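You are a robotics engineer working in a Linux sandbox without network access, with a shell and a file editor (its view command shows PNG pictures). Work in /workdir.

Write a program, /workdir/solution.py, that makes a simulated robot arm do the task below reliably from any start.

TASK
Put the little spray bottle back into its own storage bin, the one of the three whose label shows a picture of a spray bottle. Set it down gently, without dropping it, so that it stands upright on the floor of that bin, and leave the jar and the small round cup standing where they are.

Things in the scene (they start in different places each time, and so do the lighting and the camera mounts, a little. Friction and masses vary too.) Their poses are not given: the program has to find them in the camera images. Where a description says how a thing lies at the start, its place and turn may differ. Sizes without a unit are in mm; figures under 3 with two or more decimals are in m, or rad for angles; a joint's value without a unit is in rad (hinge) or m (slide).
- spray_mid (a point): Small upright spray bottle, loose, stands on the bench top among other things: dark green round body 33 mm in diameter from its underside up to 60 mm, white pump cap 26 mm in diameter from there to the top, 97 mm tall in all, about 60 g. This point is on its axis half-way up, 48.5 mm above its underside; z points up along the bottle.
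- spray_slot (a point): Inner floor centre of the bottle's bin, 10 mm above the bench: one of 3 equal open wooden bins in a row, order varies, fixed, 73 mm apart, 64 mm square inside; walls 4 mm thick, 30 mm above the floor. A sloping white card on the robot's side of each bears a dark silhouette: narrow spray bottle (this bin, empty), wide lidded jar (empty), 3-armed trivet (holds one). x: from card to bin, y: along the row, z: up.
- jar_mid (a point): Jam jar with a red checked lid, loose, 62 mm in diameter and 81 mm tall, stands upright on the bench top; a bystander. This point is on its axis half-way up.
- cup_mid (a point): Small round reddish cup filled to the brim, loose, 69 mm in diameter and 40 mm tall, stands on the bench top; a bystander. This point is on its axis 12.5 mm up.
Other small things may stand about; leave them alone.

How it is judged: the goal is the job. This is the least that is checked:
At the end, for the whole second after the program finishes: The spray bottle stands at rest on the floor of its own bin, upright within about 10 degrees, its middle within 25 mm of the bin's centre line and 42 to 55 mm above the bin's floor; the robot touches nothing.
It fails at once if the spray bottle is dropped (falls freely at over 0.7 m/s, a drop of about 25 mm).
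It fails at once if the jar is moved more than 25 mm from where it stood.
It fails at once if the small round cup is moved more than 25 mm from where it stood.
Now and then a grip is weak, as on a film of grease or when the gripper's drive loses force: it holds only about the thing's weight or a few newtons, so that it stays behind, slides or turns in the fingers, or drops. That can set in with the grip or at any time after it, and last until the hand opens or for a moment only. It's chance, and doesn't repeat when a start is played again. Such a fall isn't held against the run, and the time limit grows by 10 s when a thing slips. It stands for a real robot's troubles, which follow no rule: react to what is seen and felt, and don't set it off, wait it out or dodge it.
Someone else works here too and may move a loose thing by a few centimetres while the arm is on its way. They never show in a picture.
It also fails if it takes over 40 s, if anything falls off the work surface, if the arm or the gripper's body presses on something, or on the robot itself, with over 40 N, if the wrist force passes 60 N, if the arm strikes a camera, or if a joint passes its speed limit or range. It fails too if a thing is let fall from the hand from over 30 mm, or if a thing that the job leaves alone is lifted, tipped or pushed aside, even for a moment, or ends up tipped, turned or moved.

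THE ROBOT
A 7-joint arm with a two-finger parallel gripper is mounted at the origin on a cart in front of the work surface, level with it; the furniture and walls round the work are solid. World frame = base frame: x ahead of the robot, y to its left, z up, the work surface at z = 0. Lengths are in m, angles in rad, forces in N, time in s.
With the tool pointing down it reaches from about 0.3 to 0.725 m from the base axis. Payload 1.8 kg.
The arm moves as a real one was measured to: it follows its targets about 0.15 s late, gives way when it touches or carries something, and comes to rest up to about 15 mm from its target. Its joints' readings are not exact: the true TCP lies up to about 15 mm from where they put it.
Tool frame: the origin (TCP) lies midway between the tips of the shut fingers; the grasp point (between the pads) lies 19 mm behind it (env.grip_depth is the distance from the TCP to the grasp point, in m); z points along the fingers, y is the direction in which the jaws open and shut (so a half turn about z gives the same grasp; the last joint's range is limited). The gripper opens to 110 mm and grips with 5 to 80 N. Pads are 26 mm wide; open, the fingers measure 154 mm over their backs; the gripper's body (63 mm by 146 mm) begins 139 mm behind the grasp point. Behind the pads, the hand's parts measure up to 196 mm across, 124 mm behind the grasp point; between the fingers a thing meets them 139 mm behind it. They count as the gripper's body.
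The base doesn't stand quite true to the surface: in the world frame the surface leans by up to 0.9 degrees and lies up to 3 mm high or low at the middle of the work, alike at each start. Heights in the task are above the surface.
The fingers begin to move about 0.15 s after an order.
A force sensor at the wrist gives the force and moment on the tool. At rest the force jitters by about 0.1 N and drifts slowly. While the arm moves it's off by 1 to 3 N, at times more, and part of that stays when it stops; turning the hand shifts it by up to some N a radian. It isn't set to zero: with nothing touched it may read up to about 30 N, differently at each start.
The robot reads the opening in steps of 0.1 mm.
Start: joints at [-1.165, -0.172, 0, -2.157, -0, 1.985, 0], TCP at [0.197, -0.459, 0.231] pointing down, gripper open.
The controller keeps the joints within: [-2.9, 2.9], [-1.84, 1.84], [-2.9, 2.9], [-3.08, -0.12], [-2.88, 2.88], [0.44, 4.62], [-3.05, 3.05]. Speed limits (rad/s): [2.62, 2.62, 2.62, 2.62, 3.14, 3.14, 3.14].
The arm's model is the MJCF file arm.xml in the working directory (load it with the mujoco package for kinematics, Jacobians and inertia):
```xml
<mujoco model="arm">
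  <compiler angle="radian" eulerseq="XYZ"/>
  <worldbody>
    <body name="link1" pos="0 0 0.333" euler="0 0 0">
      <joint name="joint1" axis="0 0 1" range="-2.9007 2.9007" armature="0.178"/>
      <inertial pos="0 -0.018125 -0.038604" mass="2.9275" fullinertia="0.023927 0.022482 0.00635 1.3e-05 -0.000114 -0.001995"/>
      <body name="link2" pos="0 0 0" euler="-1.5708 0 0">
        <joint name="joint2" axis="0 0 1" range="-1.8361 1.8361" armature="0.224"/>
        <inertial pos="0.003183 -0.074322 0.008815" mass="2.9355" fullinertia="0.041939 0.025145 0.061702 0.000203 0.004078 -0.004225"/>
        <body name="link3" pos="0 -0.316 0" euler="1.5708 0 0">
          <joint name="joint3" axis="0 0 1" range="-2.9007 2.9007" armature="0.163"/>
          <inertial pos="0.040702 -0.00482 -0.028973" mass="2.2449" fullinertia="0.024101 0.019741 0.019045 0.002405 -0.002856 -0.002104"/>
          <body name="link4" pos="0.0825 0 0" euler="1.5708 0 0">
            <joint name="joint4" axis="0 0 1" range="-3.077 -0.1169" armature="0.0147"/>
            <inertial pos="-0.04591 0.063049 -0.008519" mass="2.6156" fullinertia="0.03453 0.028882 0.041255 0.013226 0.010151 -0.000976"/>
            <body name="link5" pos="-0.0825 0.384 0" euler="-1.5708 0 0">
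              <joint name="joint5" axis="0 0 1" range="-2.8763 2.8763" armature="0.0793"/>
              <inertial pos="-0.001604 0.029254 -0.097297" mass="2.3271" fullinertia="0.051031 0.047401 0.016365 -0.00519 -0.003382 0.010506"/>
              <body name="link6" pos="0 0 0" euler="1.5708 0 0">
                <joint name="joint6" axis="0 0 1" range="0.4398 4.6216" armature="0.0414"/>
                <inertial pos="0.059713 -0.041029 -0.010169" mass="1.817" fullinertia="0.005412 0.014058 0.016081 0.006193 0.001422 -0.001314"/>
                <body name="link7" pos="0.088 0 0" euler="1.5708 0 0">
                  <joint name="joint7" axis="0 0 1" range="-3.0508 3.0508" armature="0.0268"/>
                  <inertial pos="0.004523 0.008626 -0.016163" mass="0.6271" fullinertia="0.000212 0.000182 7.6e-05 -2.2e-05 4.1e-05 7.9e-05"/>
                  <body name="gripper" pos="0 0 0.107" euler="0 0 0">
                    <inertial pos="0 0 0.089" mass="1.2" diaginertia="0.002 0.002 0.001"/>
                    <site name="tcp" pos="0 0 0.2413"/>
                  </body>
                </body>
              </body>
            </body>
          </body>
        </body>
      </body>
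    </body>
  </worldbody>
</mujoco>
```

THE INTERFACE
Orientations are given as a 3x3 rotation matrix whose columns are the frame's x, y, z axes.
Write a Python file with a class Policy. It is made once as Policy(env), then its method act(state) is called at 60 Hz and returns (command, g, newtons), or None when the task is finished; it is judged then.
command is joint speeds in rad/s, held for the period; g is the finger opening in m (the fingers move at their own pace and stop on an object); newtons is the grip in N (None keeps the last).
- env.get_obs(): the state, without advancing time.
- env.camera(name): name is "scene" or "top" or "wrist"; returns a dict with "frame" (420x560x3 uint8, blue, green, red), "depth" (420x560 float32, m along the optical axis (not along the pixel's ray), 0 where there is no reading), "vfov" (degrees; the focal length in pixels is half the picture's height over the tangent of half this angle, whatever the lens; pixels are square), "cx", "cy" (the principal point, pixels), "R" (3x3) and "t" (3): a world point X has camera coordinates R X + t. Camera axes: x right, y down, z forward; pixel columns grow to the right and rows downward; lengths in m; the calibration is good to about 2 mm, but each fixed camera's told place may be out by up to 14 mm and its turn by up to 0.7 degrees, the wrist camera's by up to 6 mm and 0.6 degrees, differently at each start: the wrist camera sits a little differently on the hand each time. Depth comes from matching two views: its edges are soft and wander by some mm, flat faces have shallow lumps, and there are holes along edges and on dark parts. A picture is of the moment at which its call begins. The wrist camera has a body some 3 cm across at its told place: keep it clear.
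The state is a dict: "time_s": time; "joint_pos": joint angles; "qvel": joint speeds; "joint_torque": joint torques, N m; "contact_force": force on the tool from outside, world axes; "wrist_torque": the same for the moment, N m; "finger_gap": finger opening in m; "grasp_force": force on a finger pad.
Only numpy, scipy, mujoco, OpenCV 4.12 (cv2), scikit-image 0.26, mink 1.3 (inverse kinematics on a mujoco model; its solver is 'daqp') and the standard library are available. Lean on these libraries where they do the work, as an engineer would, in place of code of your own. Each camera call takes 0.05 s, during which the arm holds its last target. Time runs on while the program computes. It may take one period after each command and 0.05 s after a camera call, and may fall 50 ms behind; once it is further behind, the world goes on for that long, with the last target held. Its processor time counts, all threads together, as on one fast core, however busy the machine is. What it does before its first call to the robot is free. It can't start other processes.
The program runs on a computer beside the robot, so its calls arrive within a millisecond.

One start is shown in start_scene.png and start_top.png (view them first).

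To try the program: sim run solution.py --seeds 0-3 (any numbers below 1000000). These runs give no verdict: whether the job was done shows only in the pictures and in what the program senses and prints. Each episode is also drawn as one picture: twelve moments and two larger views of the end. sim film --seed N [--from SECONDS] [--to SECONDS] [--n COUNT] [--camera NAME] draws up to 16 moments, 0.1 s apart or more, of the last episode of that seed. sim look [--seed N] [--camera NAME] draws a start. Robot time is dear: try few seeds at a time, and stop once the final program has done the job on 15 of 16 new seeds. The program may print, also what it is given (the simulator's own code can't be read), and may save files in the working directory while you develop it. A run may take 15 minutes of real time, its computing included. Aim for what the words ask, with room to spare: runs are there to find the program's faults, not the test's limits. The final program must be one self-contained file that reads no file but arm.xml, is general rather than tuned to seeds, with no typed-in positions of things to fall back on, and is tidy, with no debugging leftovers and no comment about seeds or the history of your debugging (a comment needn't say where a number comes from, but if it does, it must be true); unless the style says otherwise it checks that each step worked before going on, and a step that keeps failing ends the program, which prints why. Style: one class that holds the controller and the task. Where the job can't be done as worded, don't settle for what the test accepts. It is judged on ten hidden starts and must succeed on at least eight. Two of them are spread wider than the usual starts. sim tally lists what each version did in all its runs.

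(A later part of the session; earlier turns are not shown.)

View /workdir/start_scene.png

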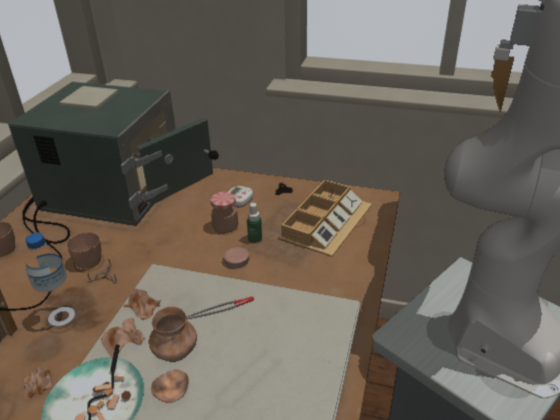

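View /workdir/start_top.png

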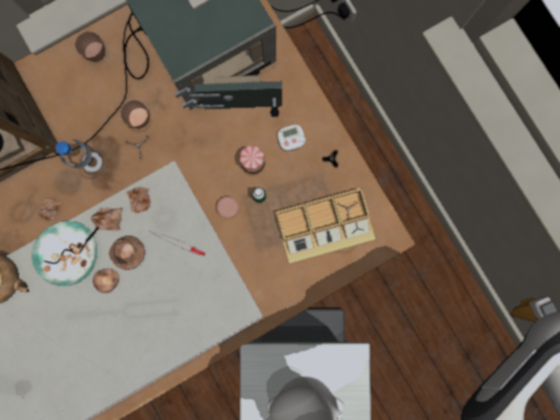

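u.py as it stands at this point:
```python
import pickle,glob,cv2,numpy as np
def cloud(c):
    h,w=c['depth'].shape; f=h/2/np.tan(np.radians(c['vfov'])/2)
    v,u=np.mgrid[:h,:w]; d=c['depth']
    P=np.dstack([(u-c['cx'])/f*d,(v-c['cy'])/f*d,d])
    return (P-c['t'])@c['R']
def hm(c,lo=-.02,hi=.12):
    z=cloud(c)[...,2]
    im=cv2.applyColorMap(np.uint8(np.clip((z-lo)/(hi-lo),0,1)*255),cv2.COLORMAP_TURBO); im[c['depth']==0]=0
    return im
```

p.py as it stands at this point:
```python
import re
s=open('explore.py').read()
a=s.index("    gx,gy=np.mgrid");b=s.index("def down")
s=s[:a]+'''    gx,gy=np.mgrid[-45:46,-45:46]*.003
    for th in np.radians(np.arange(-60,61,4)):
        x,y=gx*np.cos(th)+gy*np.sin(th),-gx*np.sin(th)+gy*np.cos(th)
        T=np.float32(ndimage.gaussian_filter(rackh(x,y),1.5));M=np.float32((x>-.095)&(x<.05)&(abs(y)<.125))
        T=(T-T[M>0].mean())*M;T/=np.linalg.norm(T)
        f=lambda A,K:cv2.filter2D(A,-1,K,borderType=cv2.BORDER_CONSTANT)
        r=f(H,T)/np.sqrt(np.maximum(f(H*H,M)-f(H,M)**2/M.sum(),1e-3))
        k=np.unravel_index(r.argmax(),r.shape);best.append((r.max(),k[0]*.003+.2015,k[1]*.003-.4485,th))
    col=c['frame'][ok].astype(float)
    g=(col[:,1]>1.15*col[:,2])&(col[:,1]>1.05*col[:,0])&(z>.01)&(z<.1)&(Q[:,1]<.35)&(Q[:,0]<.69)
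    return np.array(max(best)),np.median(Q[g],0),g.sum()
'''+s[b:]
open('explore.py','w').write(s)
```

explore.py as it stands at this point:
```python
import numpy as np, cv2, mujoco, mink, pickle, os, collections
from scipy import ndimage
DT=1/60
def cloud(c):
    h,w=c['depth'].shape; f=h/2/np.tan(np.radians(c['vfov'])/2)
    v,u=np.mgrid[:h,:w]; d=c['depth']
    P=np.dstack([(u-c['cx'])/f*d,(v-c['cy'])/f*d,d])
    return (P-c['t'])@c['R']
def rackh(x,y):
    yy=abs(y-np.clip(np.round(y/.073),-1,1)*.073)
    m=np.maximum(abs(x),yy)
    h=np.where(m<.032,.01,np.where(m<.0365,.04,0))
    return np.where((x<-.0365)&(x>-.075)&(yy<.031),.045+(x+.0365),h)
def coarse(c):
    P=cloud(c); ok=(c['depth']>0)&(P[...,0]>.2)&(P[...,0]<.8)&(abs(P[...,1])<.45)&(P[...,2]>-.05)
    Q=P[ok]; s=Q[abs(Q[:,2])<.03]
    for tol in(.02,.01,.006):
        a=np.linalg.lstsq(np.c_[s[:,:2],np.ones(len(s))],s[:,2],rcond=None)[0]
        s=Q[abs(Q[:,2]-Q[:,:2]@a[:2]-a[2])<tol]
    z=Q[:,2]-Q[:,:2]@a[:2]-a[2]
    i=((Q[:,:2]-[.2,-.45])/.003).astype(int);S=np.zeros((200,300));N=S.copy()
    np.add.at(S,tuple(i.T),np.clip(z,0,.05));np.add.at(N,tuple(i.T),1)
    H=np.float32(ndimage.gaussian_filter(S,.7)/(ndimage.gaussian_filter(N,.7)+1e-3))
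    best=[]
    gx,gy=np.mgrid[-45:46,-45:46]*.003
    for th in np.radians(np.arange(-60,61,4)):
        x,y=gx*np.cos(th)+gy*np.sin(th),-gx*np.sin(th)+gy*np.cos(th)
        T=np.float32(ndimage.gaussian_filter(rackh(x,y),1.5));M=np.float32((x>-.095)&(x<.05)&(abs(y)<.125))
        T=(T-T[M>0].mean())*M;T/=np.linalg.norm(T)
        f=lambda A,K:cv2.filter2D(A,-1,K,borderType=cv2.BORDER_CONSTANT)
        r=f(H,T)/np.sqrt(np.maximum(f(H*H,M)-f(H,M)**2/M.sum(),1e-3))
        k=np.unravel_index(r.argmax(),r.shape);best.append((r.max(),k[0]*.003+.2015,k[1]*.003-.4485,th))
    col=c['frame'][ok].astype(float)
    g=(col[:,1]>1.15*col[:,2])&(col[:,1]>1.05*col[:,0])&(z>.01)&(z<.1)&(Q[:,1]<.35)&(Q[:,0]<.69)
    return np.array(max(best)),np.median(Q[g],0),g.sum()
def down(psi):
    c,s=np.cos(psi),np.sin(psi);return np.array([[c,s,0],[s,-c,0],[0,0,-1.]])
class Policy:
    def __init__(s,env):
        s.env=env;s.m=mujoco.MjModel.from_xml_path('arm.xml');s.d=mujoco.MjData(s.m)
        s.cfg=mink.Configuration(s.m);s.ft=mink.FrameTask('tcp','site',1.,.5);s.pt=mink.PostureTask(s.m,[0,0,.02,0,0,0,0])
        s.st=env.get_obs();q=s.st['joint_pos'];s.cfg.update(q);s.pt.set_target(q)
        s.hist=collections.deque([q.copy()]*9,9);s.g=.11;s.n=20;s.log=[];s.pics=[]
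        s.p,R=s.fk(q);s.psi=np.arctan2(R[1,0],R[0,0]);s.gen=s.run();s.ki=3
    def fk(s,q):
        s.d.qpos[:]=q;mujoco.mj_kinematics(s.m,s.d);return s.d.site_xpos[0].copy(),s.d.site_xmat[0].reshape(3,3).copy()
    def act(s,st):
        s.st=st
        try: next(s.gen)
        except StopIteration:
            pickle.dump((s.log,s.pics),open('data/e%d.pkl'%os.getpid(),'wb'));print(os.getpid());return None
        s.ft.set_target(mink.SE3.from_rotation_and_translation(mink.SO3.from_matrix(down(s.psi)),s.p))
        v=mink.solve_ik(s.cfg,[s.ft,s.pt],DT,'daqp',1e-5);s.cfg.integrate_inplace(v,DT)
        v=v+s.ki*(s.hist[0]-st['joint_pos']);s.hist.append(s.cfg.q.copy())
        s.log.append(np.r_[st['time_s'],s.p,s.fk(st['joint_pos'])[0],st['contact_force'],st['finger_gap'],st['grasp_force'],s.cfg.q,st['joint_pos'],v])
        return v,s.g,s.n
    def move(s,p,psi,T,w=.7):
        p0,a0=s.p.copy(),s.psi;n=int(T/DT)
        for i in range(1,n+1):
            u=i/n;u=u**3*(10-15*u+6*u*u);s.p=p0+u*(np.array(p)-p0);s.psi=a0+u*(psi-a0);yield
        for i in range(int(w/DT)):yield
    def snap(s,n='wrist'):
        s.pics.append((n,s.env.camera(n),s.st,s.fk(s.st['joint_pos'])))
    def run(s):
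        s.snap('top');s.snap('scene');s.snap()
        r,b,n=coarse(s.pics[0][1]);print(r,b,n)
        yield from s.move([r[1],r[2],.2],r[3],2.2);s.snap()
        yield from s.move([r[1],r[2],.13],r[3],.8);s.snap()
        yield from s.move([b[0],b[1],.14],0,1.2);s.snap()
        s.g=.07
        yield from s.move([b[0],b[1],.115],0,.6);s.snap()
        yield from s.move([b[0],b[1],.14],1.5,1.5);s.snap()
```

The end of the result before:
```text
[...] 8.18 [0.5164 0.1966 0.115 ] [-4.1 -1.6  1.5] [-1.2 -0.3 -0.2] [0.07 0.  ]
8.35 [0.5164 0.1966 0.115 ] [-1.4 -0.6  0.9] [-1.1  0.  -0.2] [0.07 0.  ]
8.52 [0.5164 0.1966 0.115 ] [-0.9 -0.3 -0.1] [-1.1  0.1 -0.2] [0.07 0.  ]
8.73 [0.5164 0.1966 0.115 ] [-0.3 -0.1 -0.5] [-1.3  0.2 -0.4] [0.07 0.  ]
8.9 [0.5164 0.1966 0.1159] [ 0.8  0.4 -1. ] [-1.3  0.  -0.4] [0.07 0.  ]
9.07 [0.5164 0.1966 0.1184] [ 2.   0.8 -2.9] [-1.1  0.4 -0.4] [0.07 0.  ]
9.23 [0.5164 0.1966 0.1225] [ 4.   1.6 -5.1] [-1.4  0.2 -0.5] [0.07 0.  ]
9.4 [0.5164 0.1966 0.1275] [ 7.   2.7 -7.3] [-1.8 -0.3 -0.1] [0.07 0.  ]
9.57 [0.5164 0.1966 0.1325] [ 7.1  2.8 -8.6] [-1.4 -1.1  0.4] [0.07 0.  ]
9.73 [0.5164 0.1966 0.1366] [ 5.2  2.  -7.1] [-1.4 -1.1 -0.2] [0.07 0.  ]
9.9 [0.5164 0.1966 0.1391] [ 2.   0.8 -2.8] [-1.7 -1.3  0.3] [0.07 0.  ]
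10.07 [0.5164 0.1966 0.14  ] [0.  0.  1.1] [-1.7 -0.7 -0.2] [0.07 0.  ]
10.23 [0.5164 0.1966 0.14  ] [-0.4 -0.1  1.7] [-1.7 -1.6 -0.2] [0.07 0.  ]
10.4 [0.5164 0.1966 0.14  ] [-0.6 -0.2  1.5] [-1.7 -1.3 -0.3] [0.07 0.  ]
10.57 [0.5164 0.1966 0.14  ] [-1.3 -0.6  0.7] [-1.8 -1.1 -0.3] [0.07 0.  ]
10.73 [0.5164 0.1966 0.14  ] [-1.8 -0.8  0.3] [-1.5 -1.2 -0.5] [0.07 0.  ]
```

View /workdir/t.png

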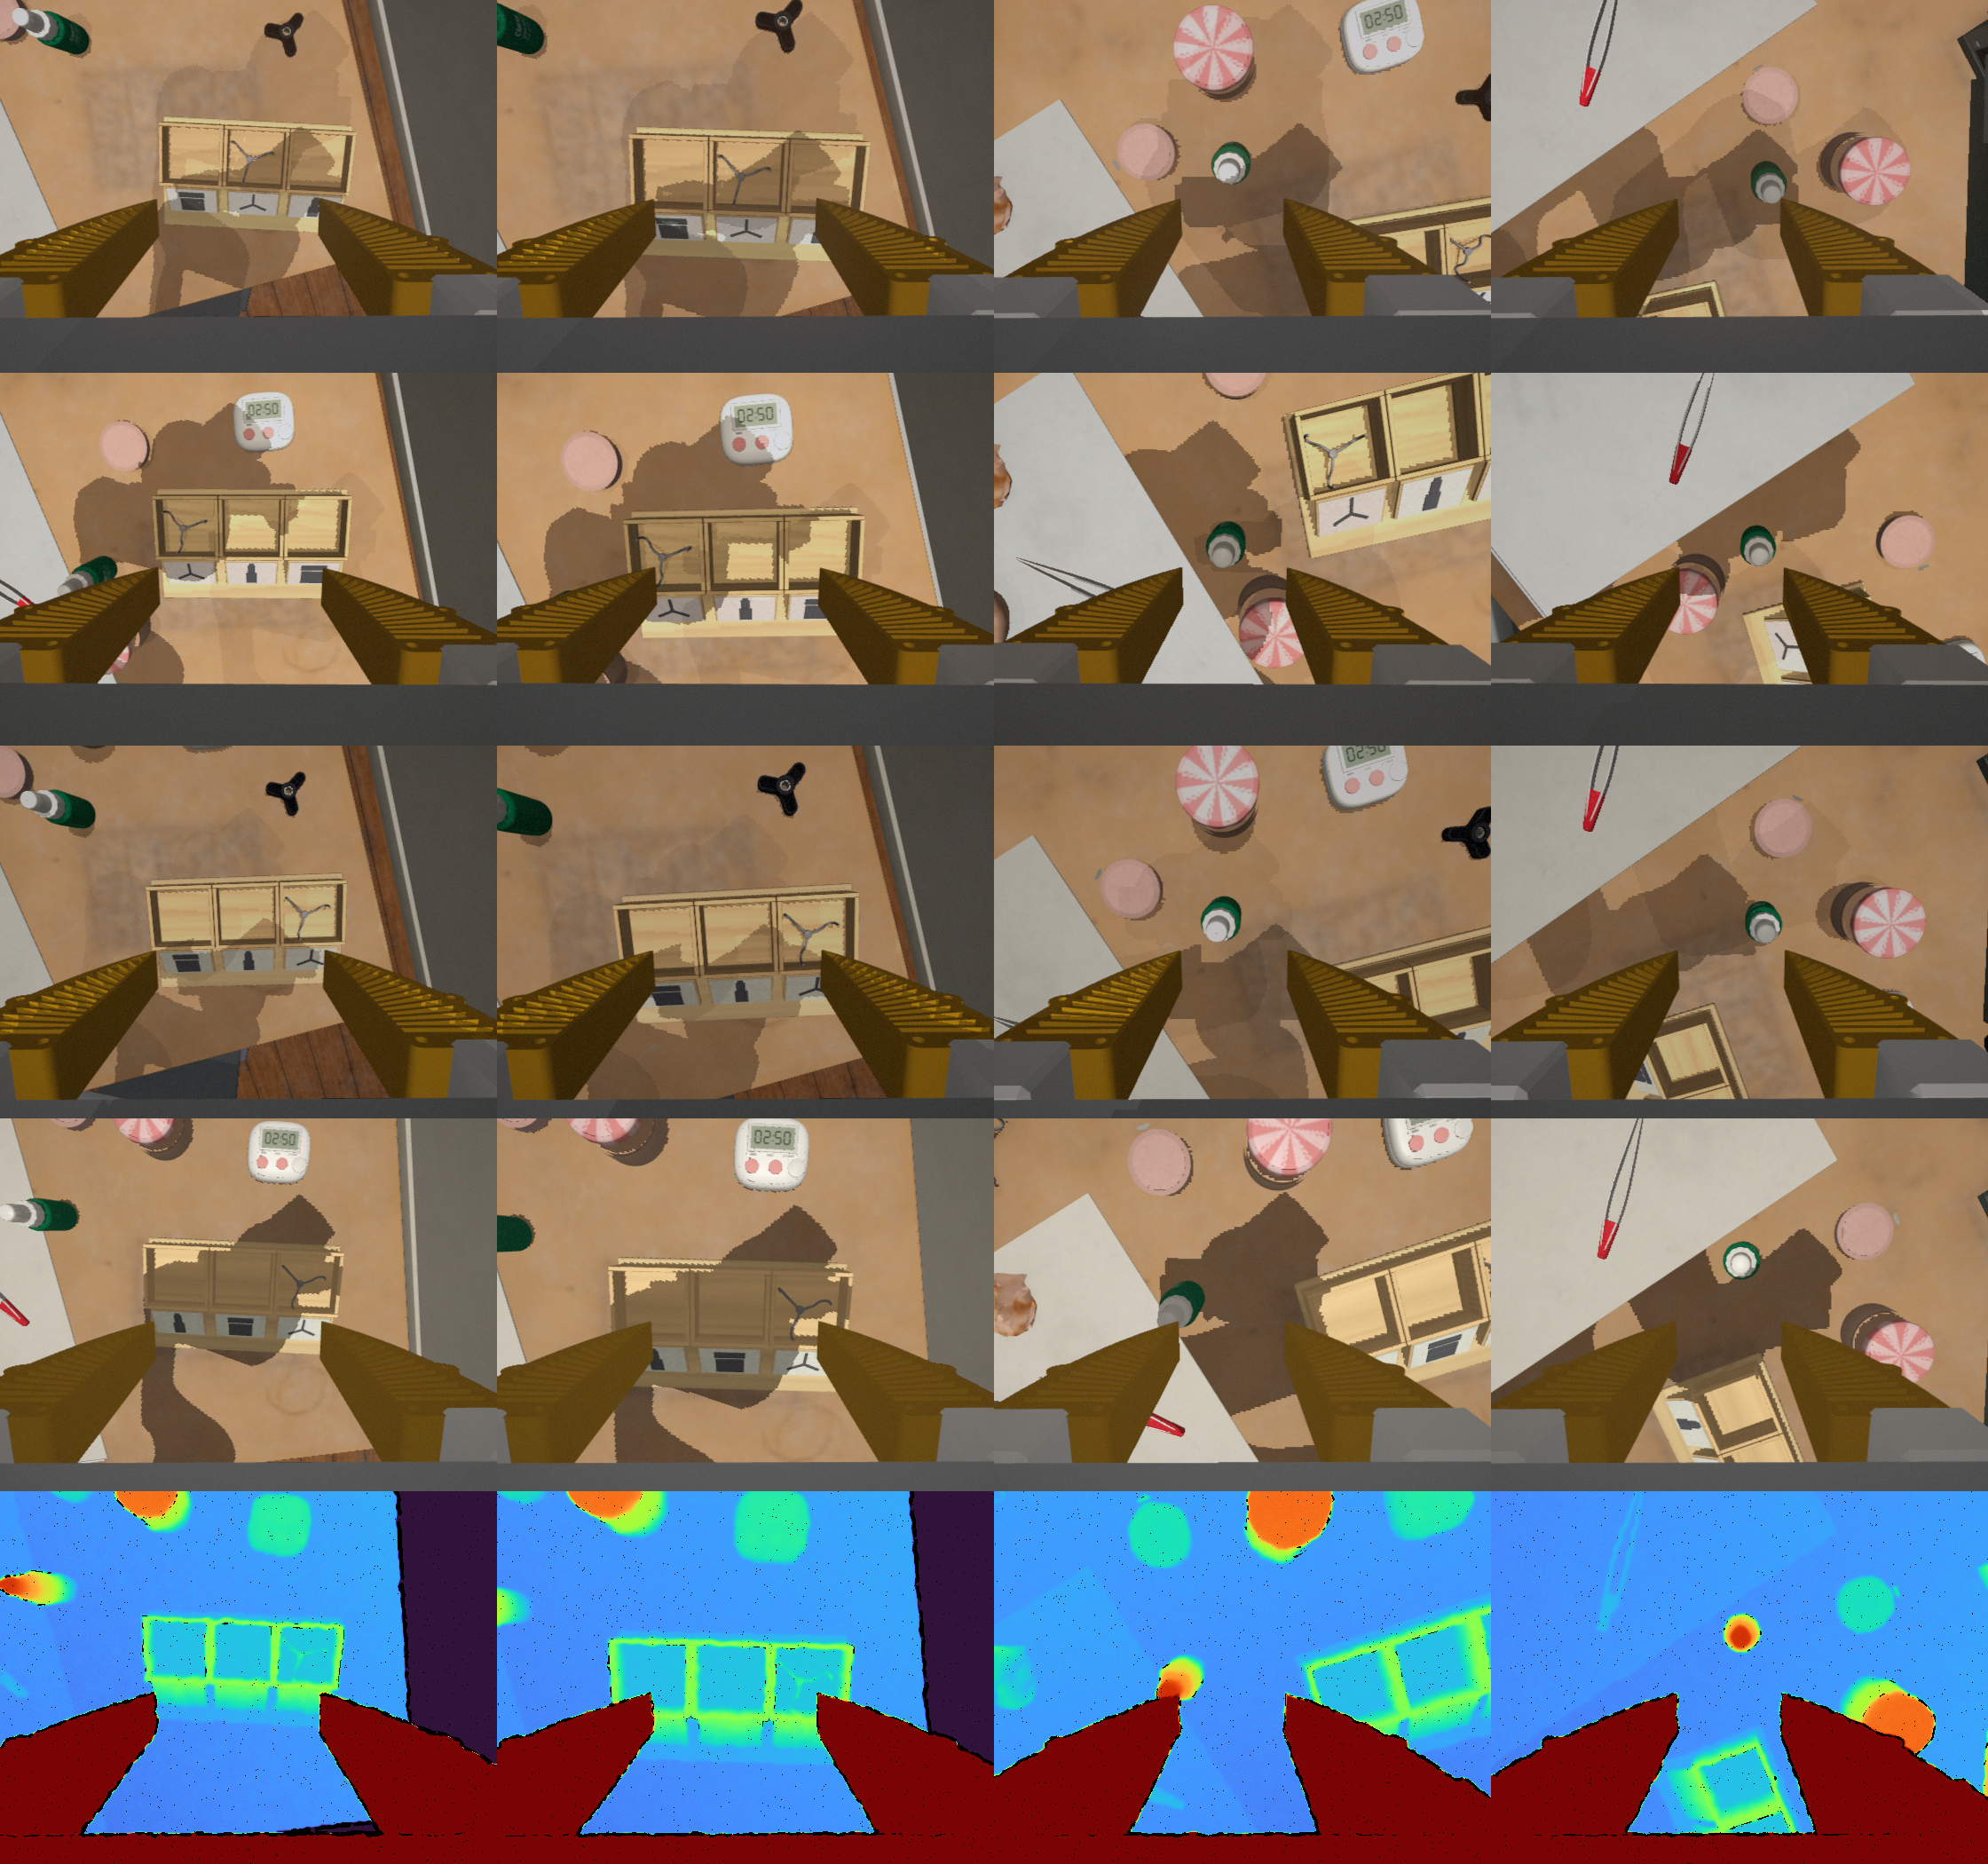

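```bash
cd /workdir; cat > v5.py <<'E'
from u import *
import matplotlib; matplotlib.use('Agg'); import matplotlib.pyplot as plt
fig,ax=plt.subplots(7,2,figsize=(20,16))
for j,f in enumerate(sorted(glob.glob('data/e*'))[2:]):
    log,pics=pickle.load(open(f,'rb'));L=np.array(log)
    qr,q,v=L[:,12:19],L[:,19:26],L[:,26:33];qc=qr[0]+np.cumsum(v,0)/60
    for i in range(7):
        ax[i,j].plot(L[9:,0],qc[:-9,i]-q[9:,i],label='cmd(lag)-q');ax[i,j].plot(L[9:,0],qr[:-9,i]-q[9:,i],label='ref(lag)-q');ax[i,j].plot(L[:,0],np.clip(np.gradient(q[:,i])*60*.1,-.03,.03),label='v');ax[i,j].grid()
ax[0,0].legend();plt.tight_layout();plt.savefig('s.png',dpi=90)
E
python3 v5.py
```

View /workdir/s.png

```text
Traceback (most recent call last):
  File "/workdir/v5.py", line 2, in <module>
    import matplotlib; matplotlib.use('Agg'); import matplotlib.pyplot as plt
    ^^^^^^^^^^^^^^^^^
ModuleNotFoundError: No module named 'matplotlib'
```

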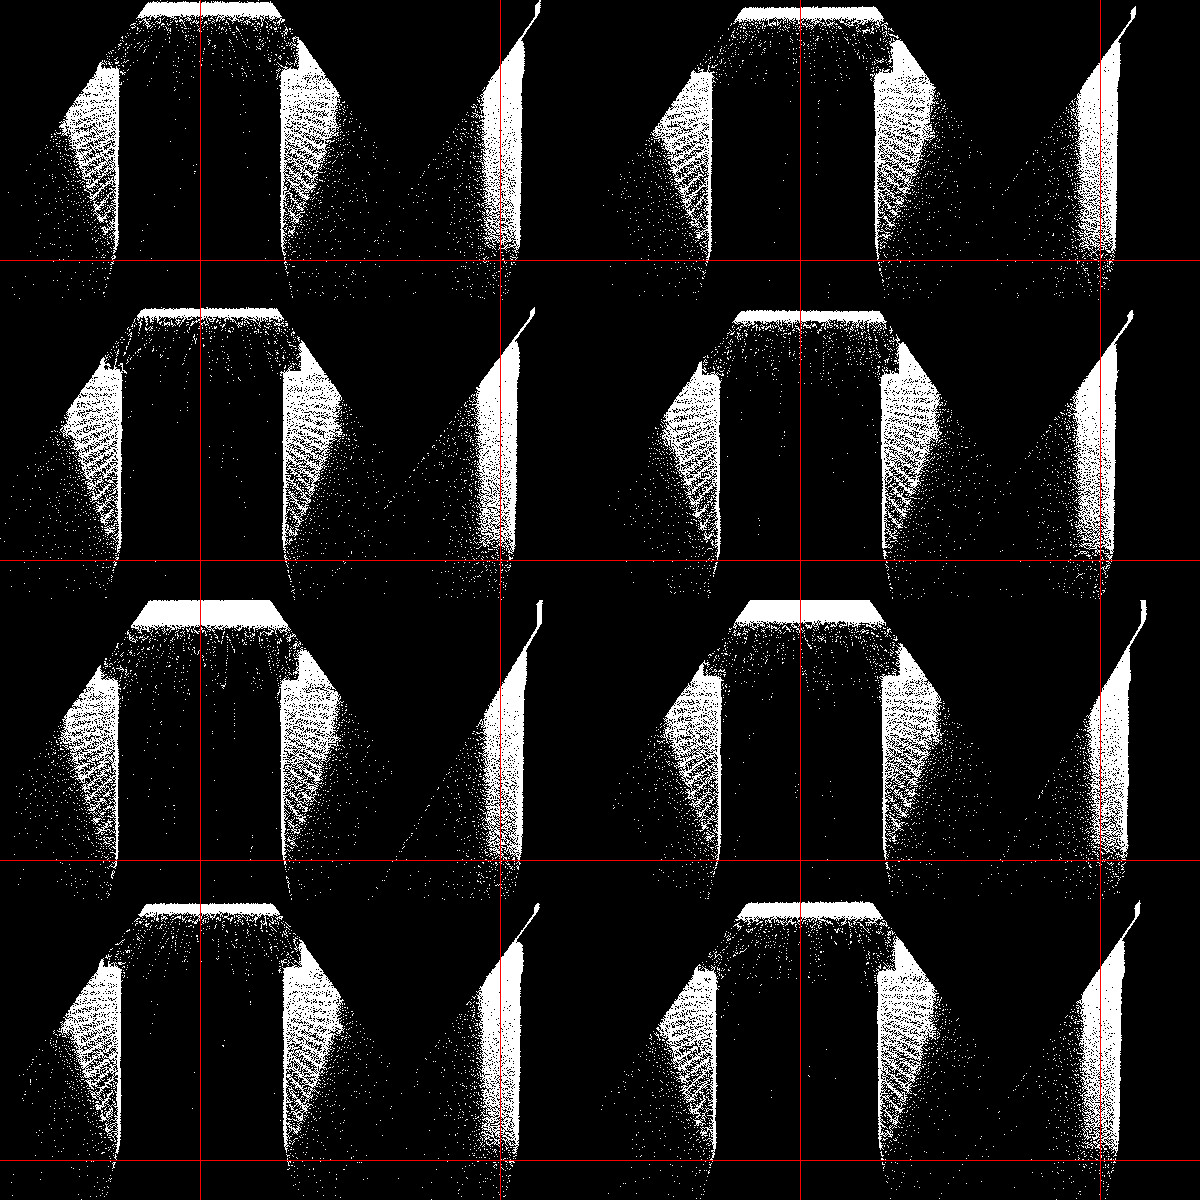

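```bash
cd /workdir; cat >> u.py <<'E'
def plot(series,lim,W=900,H=200):
    im=np.full((H,W,3),255,np.uint8);cv2.line(im,(0,H//2),(W,H//2),(180,180,180))
    for s,c in zip(series,[(255,0,0),(0,0,255),(0,160,0),(0,0,0)]):
        cv2.polylines(im,[np.int32(np.c_[np.arange(len(s))*W/len(s),H/2-np.clip(s/lim,-1,1)*H/2])],False,c)
    im[-1]=0;return im
E
cat > v5.py <<'E'
from u import *
np.set_printoptions(precision=4,suppress=True,linewidth=170)
C=[]
for j,f in enumerate(sorted(glob.glob('data/e*'))):
    log,pics=pickle.load(open(f,'rb'));L=np.array(log)
    qr,q,v=L[:,12:19],L[:,19:26],L[:,26:33];qc=qr[0]+np.cumsum(v,0)/60
    C.append(np.vstack([plot([qc[:-9,i]-q[9:,i],qr[:-9,i]-q[9:,i],np.gradient(q[9:,i])*6],.04) for i in range(7)]))
    for i in range(7):
        w=np.gradient(q[:,i])*60;a=np.gradient(w)*60;k=abs(w)>.01
        A=np.c_[w,np.sign(w),a,np.ones(len(w))][k]
        if k.sum()>20:
            x=np.linalg.lstsq(A,(qc-q)[k,i],rcond=None)[0];print(j,i,x,np.std(A@x-(qc-q)[k,i]).round(4))
cv2.imwrite('s.png',np.hstack(C[2:]))
E
python3 v5.py
```

View /workdir/s.png

```text
0 0 [ 0.181   0.0163  0.0101 -0.0032] 0.0043
0 1 [ 0.1896  0.0147  0.0187 -0.0067] 0.0132
0 2 [-0.0102  0.0254  0.0255 -0.0178] 0.016
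0 3 [ 0.2123  0.0107  0.0161 -0.0022] 0.0145
0 5 [ 0.179   0.0233  0.0191 -0.0029] 0.0114
0 6 [ 0.1939  0.0214  0.0144 -0.0131] 0.0128
1 0 [ 0.1822  0.0161  0.0101 -0.0035] 0.0041
1 1 [ 0.1917  0.0141  0.0204 -0.0084] 0.0122
1 2 [-0.0342  0.0283  0.0217 -0.0208] 0.0182
1 3 [ 0.2115  0.0105  0.0181 -0.0056] 0.0125
1 5 [0.1627 0.0219 0.0202 0.0005] 0.0119
1 6 [ 0.1924  0.023   0.0148 -0.0134] 0.0135
2 0 [ 0.1816  0.0162  0.0098 -0.0034] 0.0042
2 1 [ 0.1877  0.0146  0.0178 -0.0068] 0.013
2 2 [-0.0095  0.0253  0.026  -0.0179] 0.0159
2 3 [ 0.2138  0.01    0.015  -0.002 ] 0.014
2 5 [ 0.1746  0.0227  0.0183 -0.0025] 0.0102
2 6 [ 0.1944  0.0214  0.0145 -0.0128] 0.0126
3 0 [ 0.1826  0.0159  0.0103 -0.0036] 0.0042
3 1 [ 0.19    0.0141  0.0219 -0.0058] 0.0105
3 2 [-0.0063  0.0262  0.0221 -0.0199] 0.0184
3 3 [ 0.209   0.0112  0.0197 -0.0021] 0.0119
3 5 [ 0.159   0.0241  0.0195 -0.0018] 0.01
3 6 [ 0.1929  0.0235  0.0142 -0.0129] 0.0146
```

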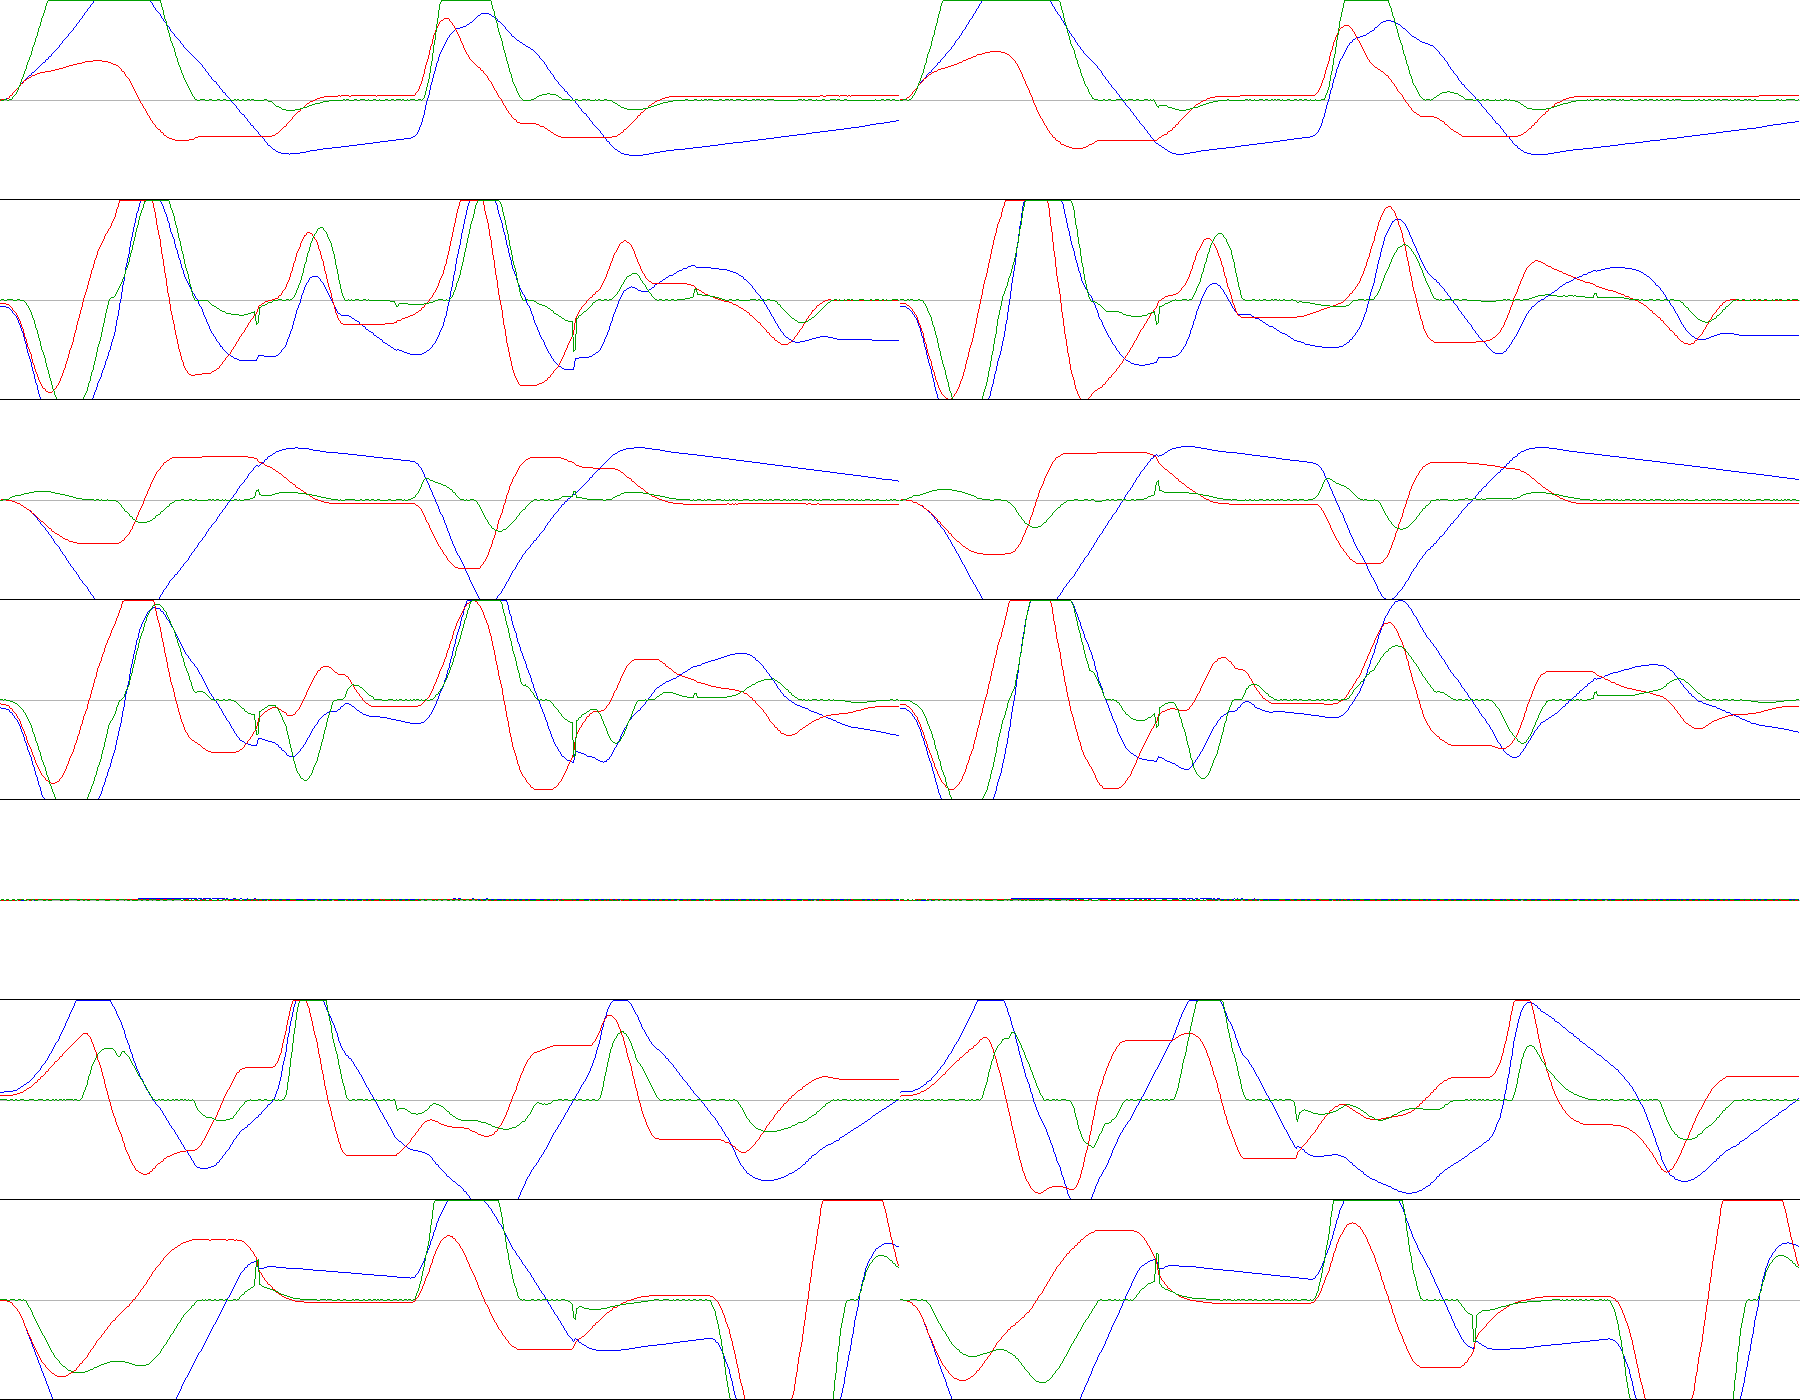

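```bash
cd /workdir; mkdir -p old; mv data/e* old/; cat > p.py <<'E'
s=open('explore.py').read()
s=s.replace("        v=v+s.ki*(s.hist[0]-st['joint_pos']);s.hist.append(s.cfg.q.copy())\n","""        s.hist.append((s.cfg.q.copy(),v.copy()))
        qd,vd=s.hist[0]
        e=qd-st['joint_pos'];s.I=np.clip(s.I+s.ki*DT*e,-.03,.03)
        s.vf+=.5*(vd-st['qvel']-s.vf)
        s.fr+=.25*(np.tanh(v/.02)-s.fr)
        want=s.cfg.q+.12*v+s.kp*e+s.kd*s.vf+s.I+s.kf*s.fr
        v=np.clip((want-s.qc)/DT,-2,2);s.qc=s.qc+v*DT
""").replace("collections.deque([q.copy()]*9,9)","collections.deque([(q.copy(),q*0)]*5,5);s.qc=q.copy();s.I=q*0;s.vf=q*0;s.fr=q*0;s.kp=1;s.kd=.05;s.kf=0")
s=s[:s.index("    def run")]+'''    def run(s):
        s.ki=1
        yield from s.move([.45,0,.25],0,2.2)
        for s.kp,s.kd,s.ki,s.kf in [(2,.1,2,0),(4,.2,4,0),(3,.15,3,.012),(6,.3,6,0)]:
            yield from s.move([.5,.15,.25],.7,1.3,.6)
            yield from s.move([.505,.145,.25],.7,.4,.5)
            yield from s.move([.505,.145,.17],.7,1.,.5)
            yield from s.move([.505,.145,.155],.7,1.,.3)
            yield from s.move([.45,0,.25],0,1.3,.5)
'''
open('ctl.py','w').write(s)
E
python3 p.py; sim run ctl.py --seeds 1; cat > v6.py <<'E'
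from u import *
log,pics=pickle.load(open(sorted(glob.glob('data/e*'))[-1],'rb'));L=np.array(log)
e=L[:-4,1:4]-L[4:,4:7]
cv2.imwrite('s.png',np.vstack([plot(list(e.T),.01,1900,400),plot(list((L[:,1:4]-L[-1,1:4]).T),.2,1900),plot(list((L[:,7:10]-L[0,7:10]).T),5,1900),plot(list(L[:,26:30].T),2,1900),plot(list(L[:,30:33].T),2,1900)]))
E
python3 v6.py
```

View /workdir/s.png

```text
seed 1: stopped at 4.92 s: joint 7 passed its speed limit (4.92 s)
  peaks (forces smoothed over 0.04 s; joint_speed as a share of its limit): {'wrist_N': 49.61, 'joint_speed': 1.17}
seed 1 drawn, picture: /workdir/pics/film_13_1.png
1 run
Traceback (most recent call last):
  File "/workdir/v6.py", line 2, in <module>
    log,pics=pickle.load(open(sorted(glob.glob('data/e*'))[-1],'rb'));L=np.array(log)
                              ~~~~~~~~~~~~~~~~~~~~~~~~~~~~^^^^
IndexError: list index out of range
```

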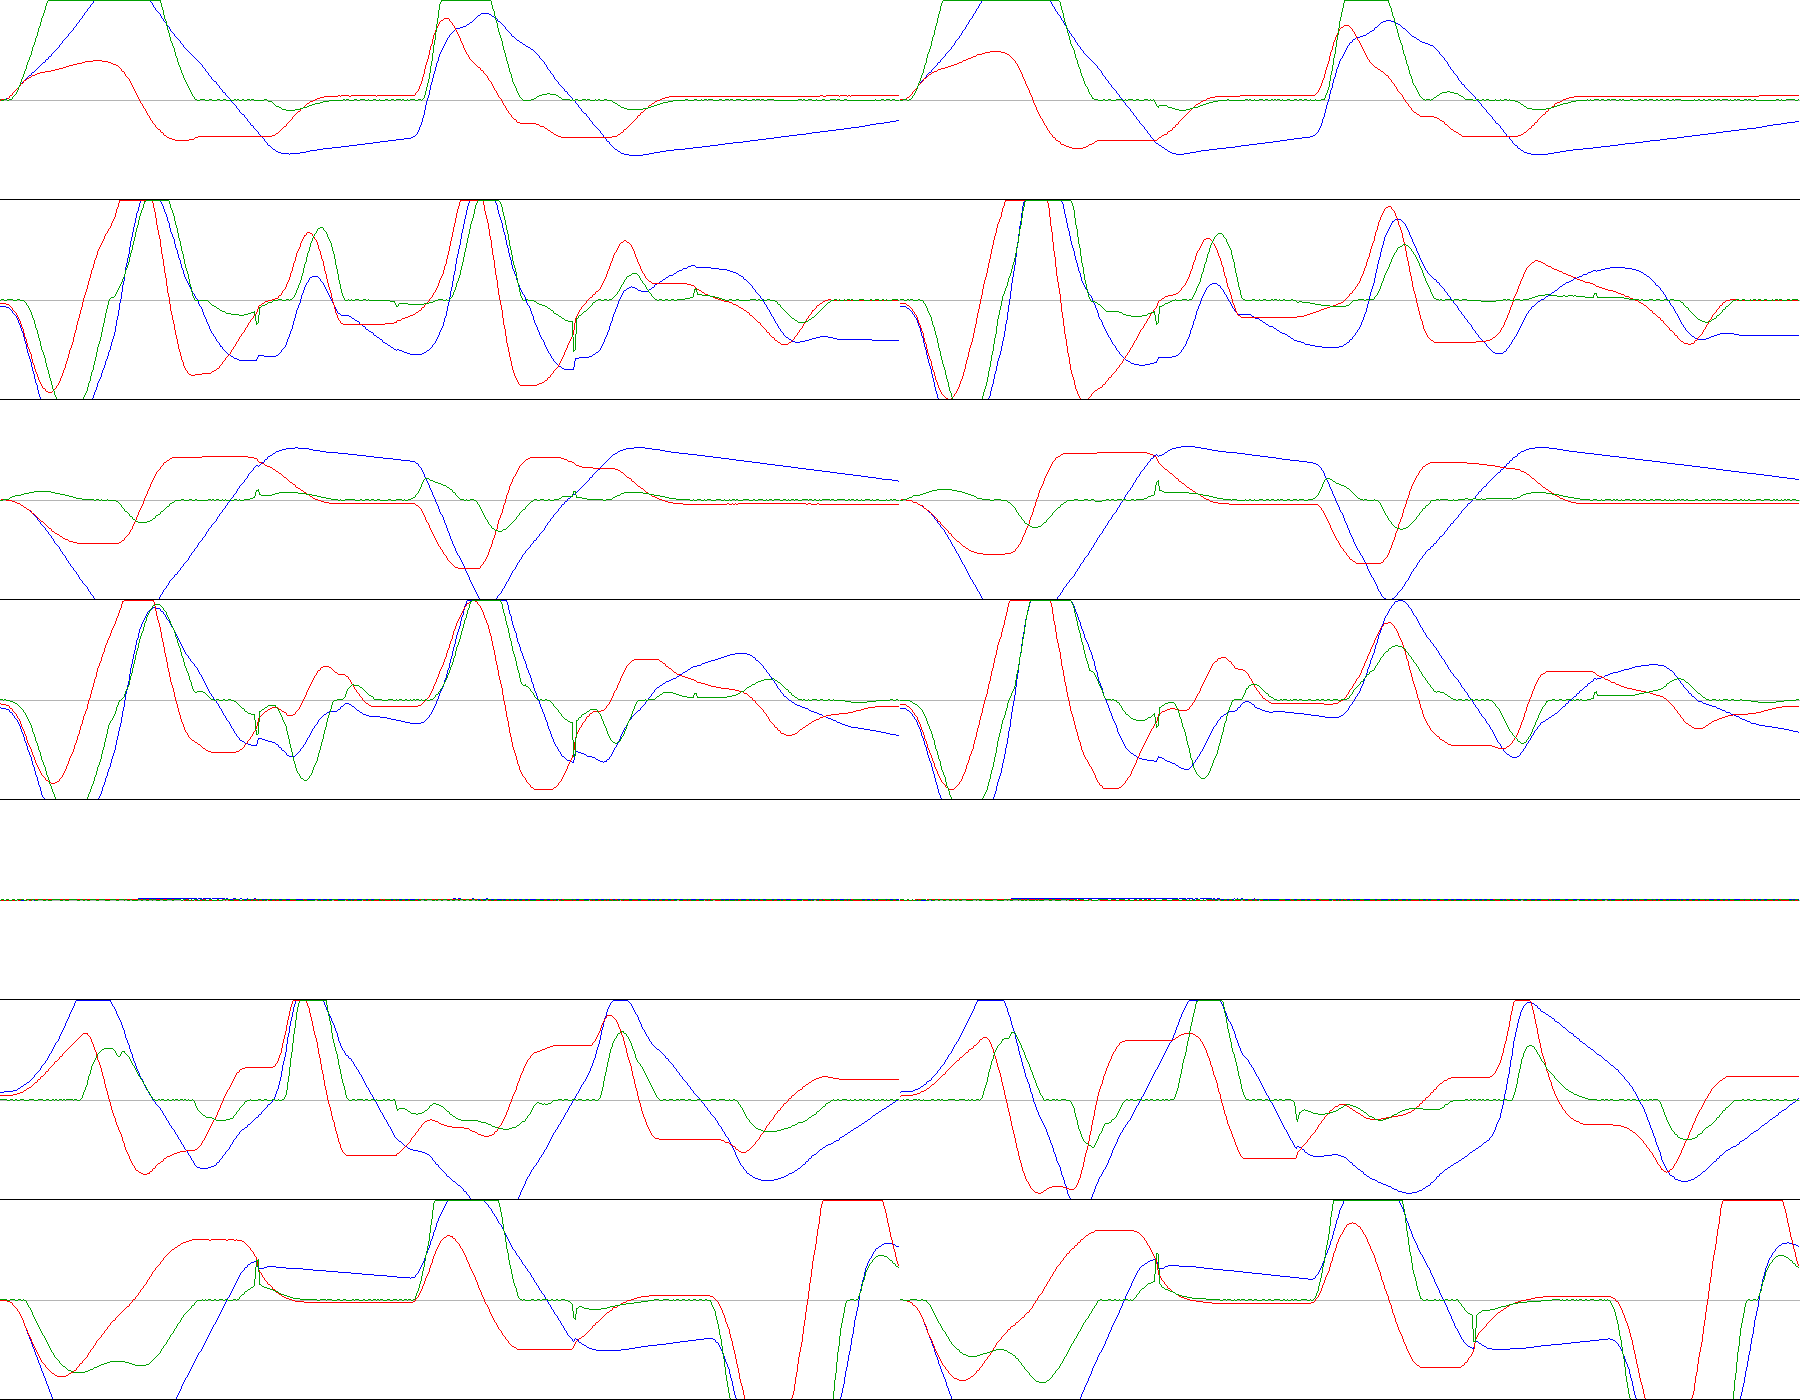

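```bash
cd /workdir; cat > p.py <<'E'
s=open('explore.py').read()
s=s.replace("        v=v+s.ki*(s.hist[0]-st['joint_pos']);s.hist.append(s.cfg.q.copy())\n","""        t=st['time_s']
        if t>7: v=v+.25*np.sin((t-7)*np.array([5,7,9,11,13,8,6]))*np.sign(np.sin((t-7)*np.pi/1.0+.01)+2)+.15*np.sign(np.sin((t-7)*np.array([17,13,11,19,15,21,9])+1.57))
""").replace("st['joint_pos'],v])","st['joint_pos'],v,st['qvel'],st['joint_torque']])")
s=s[:s.index("    def run")]+'''    def run(s):
        yield from s.move([.45,0,.28],0,2.2)
        yield from s.move([.5,.15,.28],.7,1.3,.6)
        yield from s.move([.505,.145,.2],.7,1.,.5)
        yield from s.move([.45,0,.28],0,1.3,3.5)
'''
open('ctl.py','w').write(s)
E
python3 p.py; sim run ctl.py --seeds 1; cat > id.py <<'E'
from u import *
import mujoco
np.set_printoptions(precision=3,suppress=True,linewidth=170)
log,pics=pickle.load(open(sorted(glob.glob('data/e*'))[-1],'rb'));L=np.array(log)
m=mujoco.MjModel.from_xml_path('arm.xml');d=mujoco.MjData(m)
q,v,w,tau=L[:,19:26],L[:,26:33],L[:,33:40],L[:,40:47];qc=L[0,12:19]+np.cumsum(v,0)/60
G=[];J=[];Ma=[];a=np.gradient(w,axis=0)*60
for i in range(len(L)):
    d.qpos[:]=q[i];d.qvel[:]=w[i];mujoco.mj_forward(m,d);G.append(d.qfrc_bias.copy());j=np.zeros((6,7));mujoco.mj_jacSite(m,d,j[:3],j[3:],0);
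    jb=np.zeros((6,7));mujoco.mj_jacBody(m,d,jb[:3],jb[3:],m.body('gripper').id);J.append(jb);r=np.zeros(7);mujoco.mj_mulM(m,d,r,a[i]);Ma.append(r)
G=np.array(G);J=np.array(J);Ma=np.array(Ma)
A1=np.einsum('nki,nkj->nij',J[:,:3],J[:,:3]);A2=np.einsum('nki,nkj->nij',J[:,3:],J[:,3:])
for dl in range(0,8):
    e=np.roll(qc,dl,0)-q
    X=np.concatenate([e[:,:,None]*np.eye(7),-w[:,:,None]*np.eye(7),A1@e[...,None],A2@e[...,None],-A1@w[...,None],-A2@w[...,None],np.tile(np.eye(7),(len(L),1,1))],2)[10:]
    y=(tau-G)[10:]
    x=np.linalg.lstsq(X.reshape(-1,25),y.ravel(),rcond=None)[0];print(dl,x[:18],(X@x-y).std(0))
for i in range(7):
    k=abs(w[:,i])>.02
    A=np.c_[np.sign(w[:,i]),w[:,i],a[:,i],np.ones(len(L))][k];y=(tau-G-Ma)[k,i];x=np.linalg.lstsq(A,y,rcond=None)[0];print(i,x,(A@x-y).std())
E
python3 id.py
```

```text
seed 1: ran (12.4 s)
  peaks (forces smoothed over 0.04 s; joint_speed as a share of its limit): {'wrist_N': 7.09, 'joint_speed': 0.42}
  printed:
    1311
seed 1 drawn, picture: /workdir/pics/film_14_1.png
1 run
0 [ 10.776  33.523  71.937   7.776  20.554  18.962   2.467   5.552   5.563   7.059   0.058  -5.121  -0.702  -0.368 310.036  -1.742  15.053  -0.467] [1.297 1.391 1.199 1.237 0.334 0.49  0.288]
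1 [ 16.948  34.825  72.15    9.458  23.655  21.159   3.177   6.277   5.936   7.71    0.866  -3.922  -0.1    -0.261 361.18   -0.386  17.823  -0.143] [1.137 1.192 1.065 1.073 0.298 0.43  0.252]
2 [ 24.029  35.391  71.218  11.86   27.123  23.148   4.406   6.874   6.229   8.089   1.873  -2.404   0.533  -0.033 426.901   1.863  21.007   0.301] [0.94  0.969 0.898 0.885 0.25  0.355 0.205]
3 [ 31.133  34.597  68.068  15.364  30.845  24.627   6.326   7.116   6.376   8.045   3.136  -0.508   1.171   0.35  513.772   5.316  24.81    0.867] [0.696 0.713 0.686 0.663 0.189 0.262 0.146]
4 [ 36.932  31.736  61.378  20.396  34.196  25.265   8.72    6.762   6.333   7.446   4.715   1.632   1.763   0.841 630.447  10.089  29.356   1.5  ] [0.394 0.411 0.416 0.389 0.108 0.15  0.072]
5 [ 40.137  27.182  49.85   27.165  35.423  25.023  10.486   5.65    6.246   6.27    6.624   3.43    2.226   1.233 783.582  15.478  34.273   2.016] [0.157 0.147 0.207 0.124 0.019 0.052 0.031]
6 [ 41.502  25.673  33.382  34.09   31.601  24.895   9.828   3.971   6.763   4.812   8.534   3.529   2.397   1.174 959.867  18.636  37.536   2.051] [0.551 0.553 0.59  0.545 0.136 0.203 0.097]
7 [  44.901   37.916   14.903   36.375   23.486   27.118    7.107    2.321    8.846    3.752    9.512    1.145    2.105    0.605 1104.553   15.215   35.147    1.351] [1.041 1.099 1.119 1.149 0.275 0.402 0.134]
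0 [1.026 0.339 0.043 0.205] 0.13262218764126388
1 [ 1.495  0.249  0.07  -0.644] 0.20175488870624952
2 [0.828 0.796 0.048 0.156] 0.15298851840551936
3 [0.729 0.485 0.152 0.826] 0.1434756344771014
4 [0.923 0.369 0.024 0.08 ] 0.03165223401007537
5 [0.863 0.002 0.01  0.137] 0.09334551939512065
6 [ 0.365  0.076  0.018 -0.004] 0.02546020525628608
```

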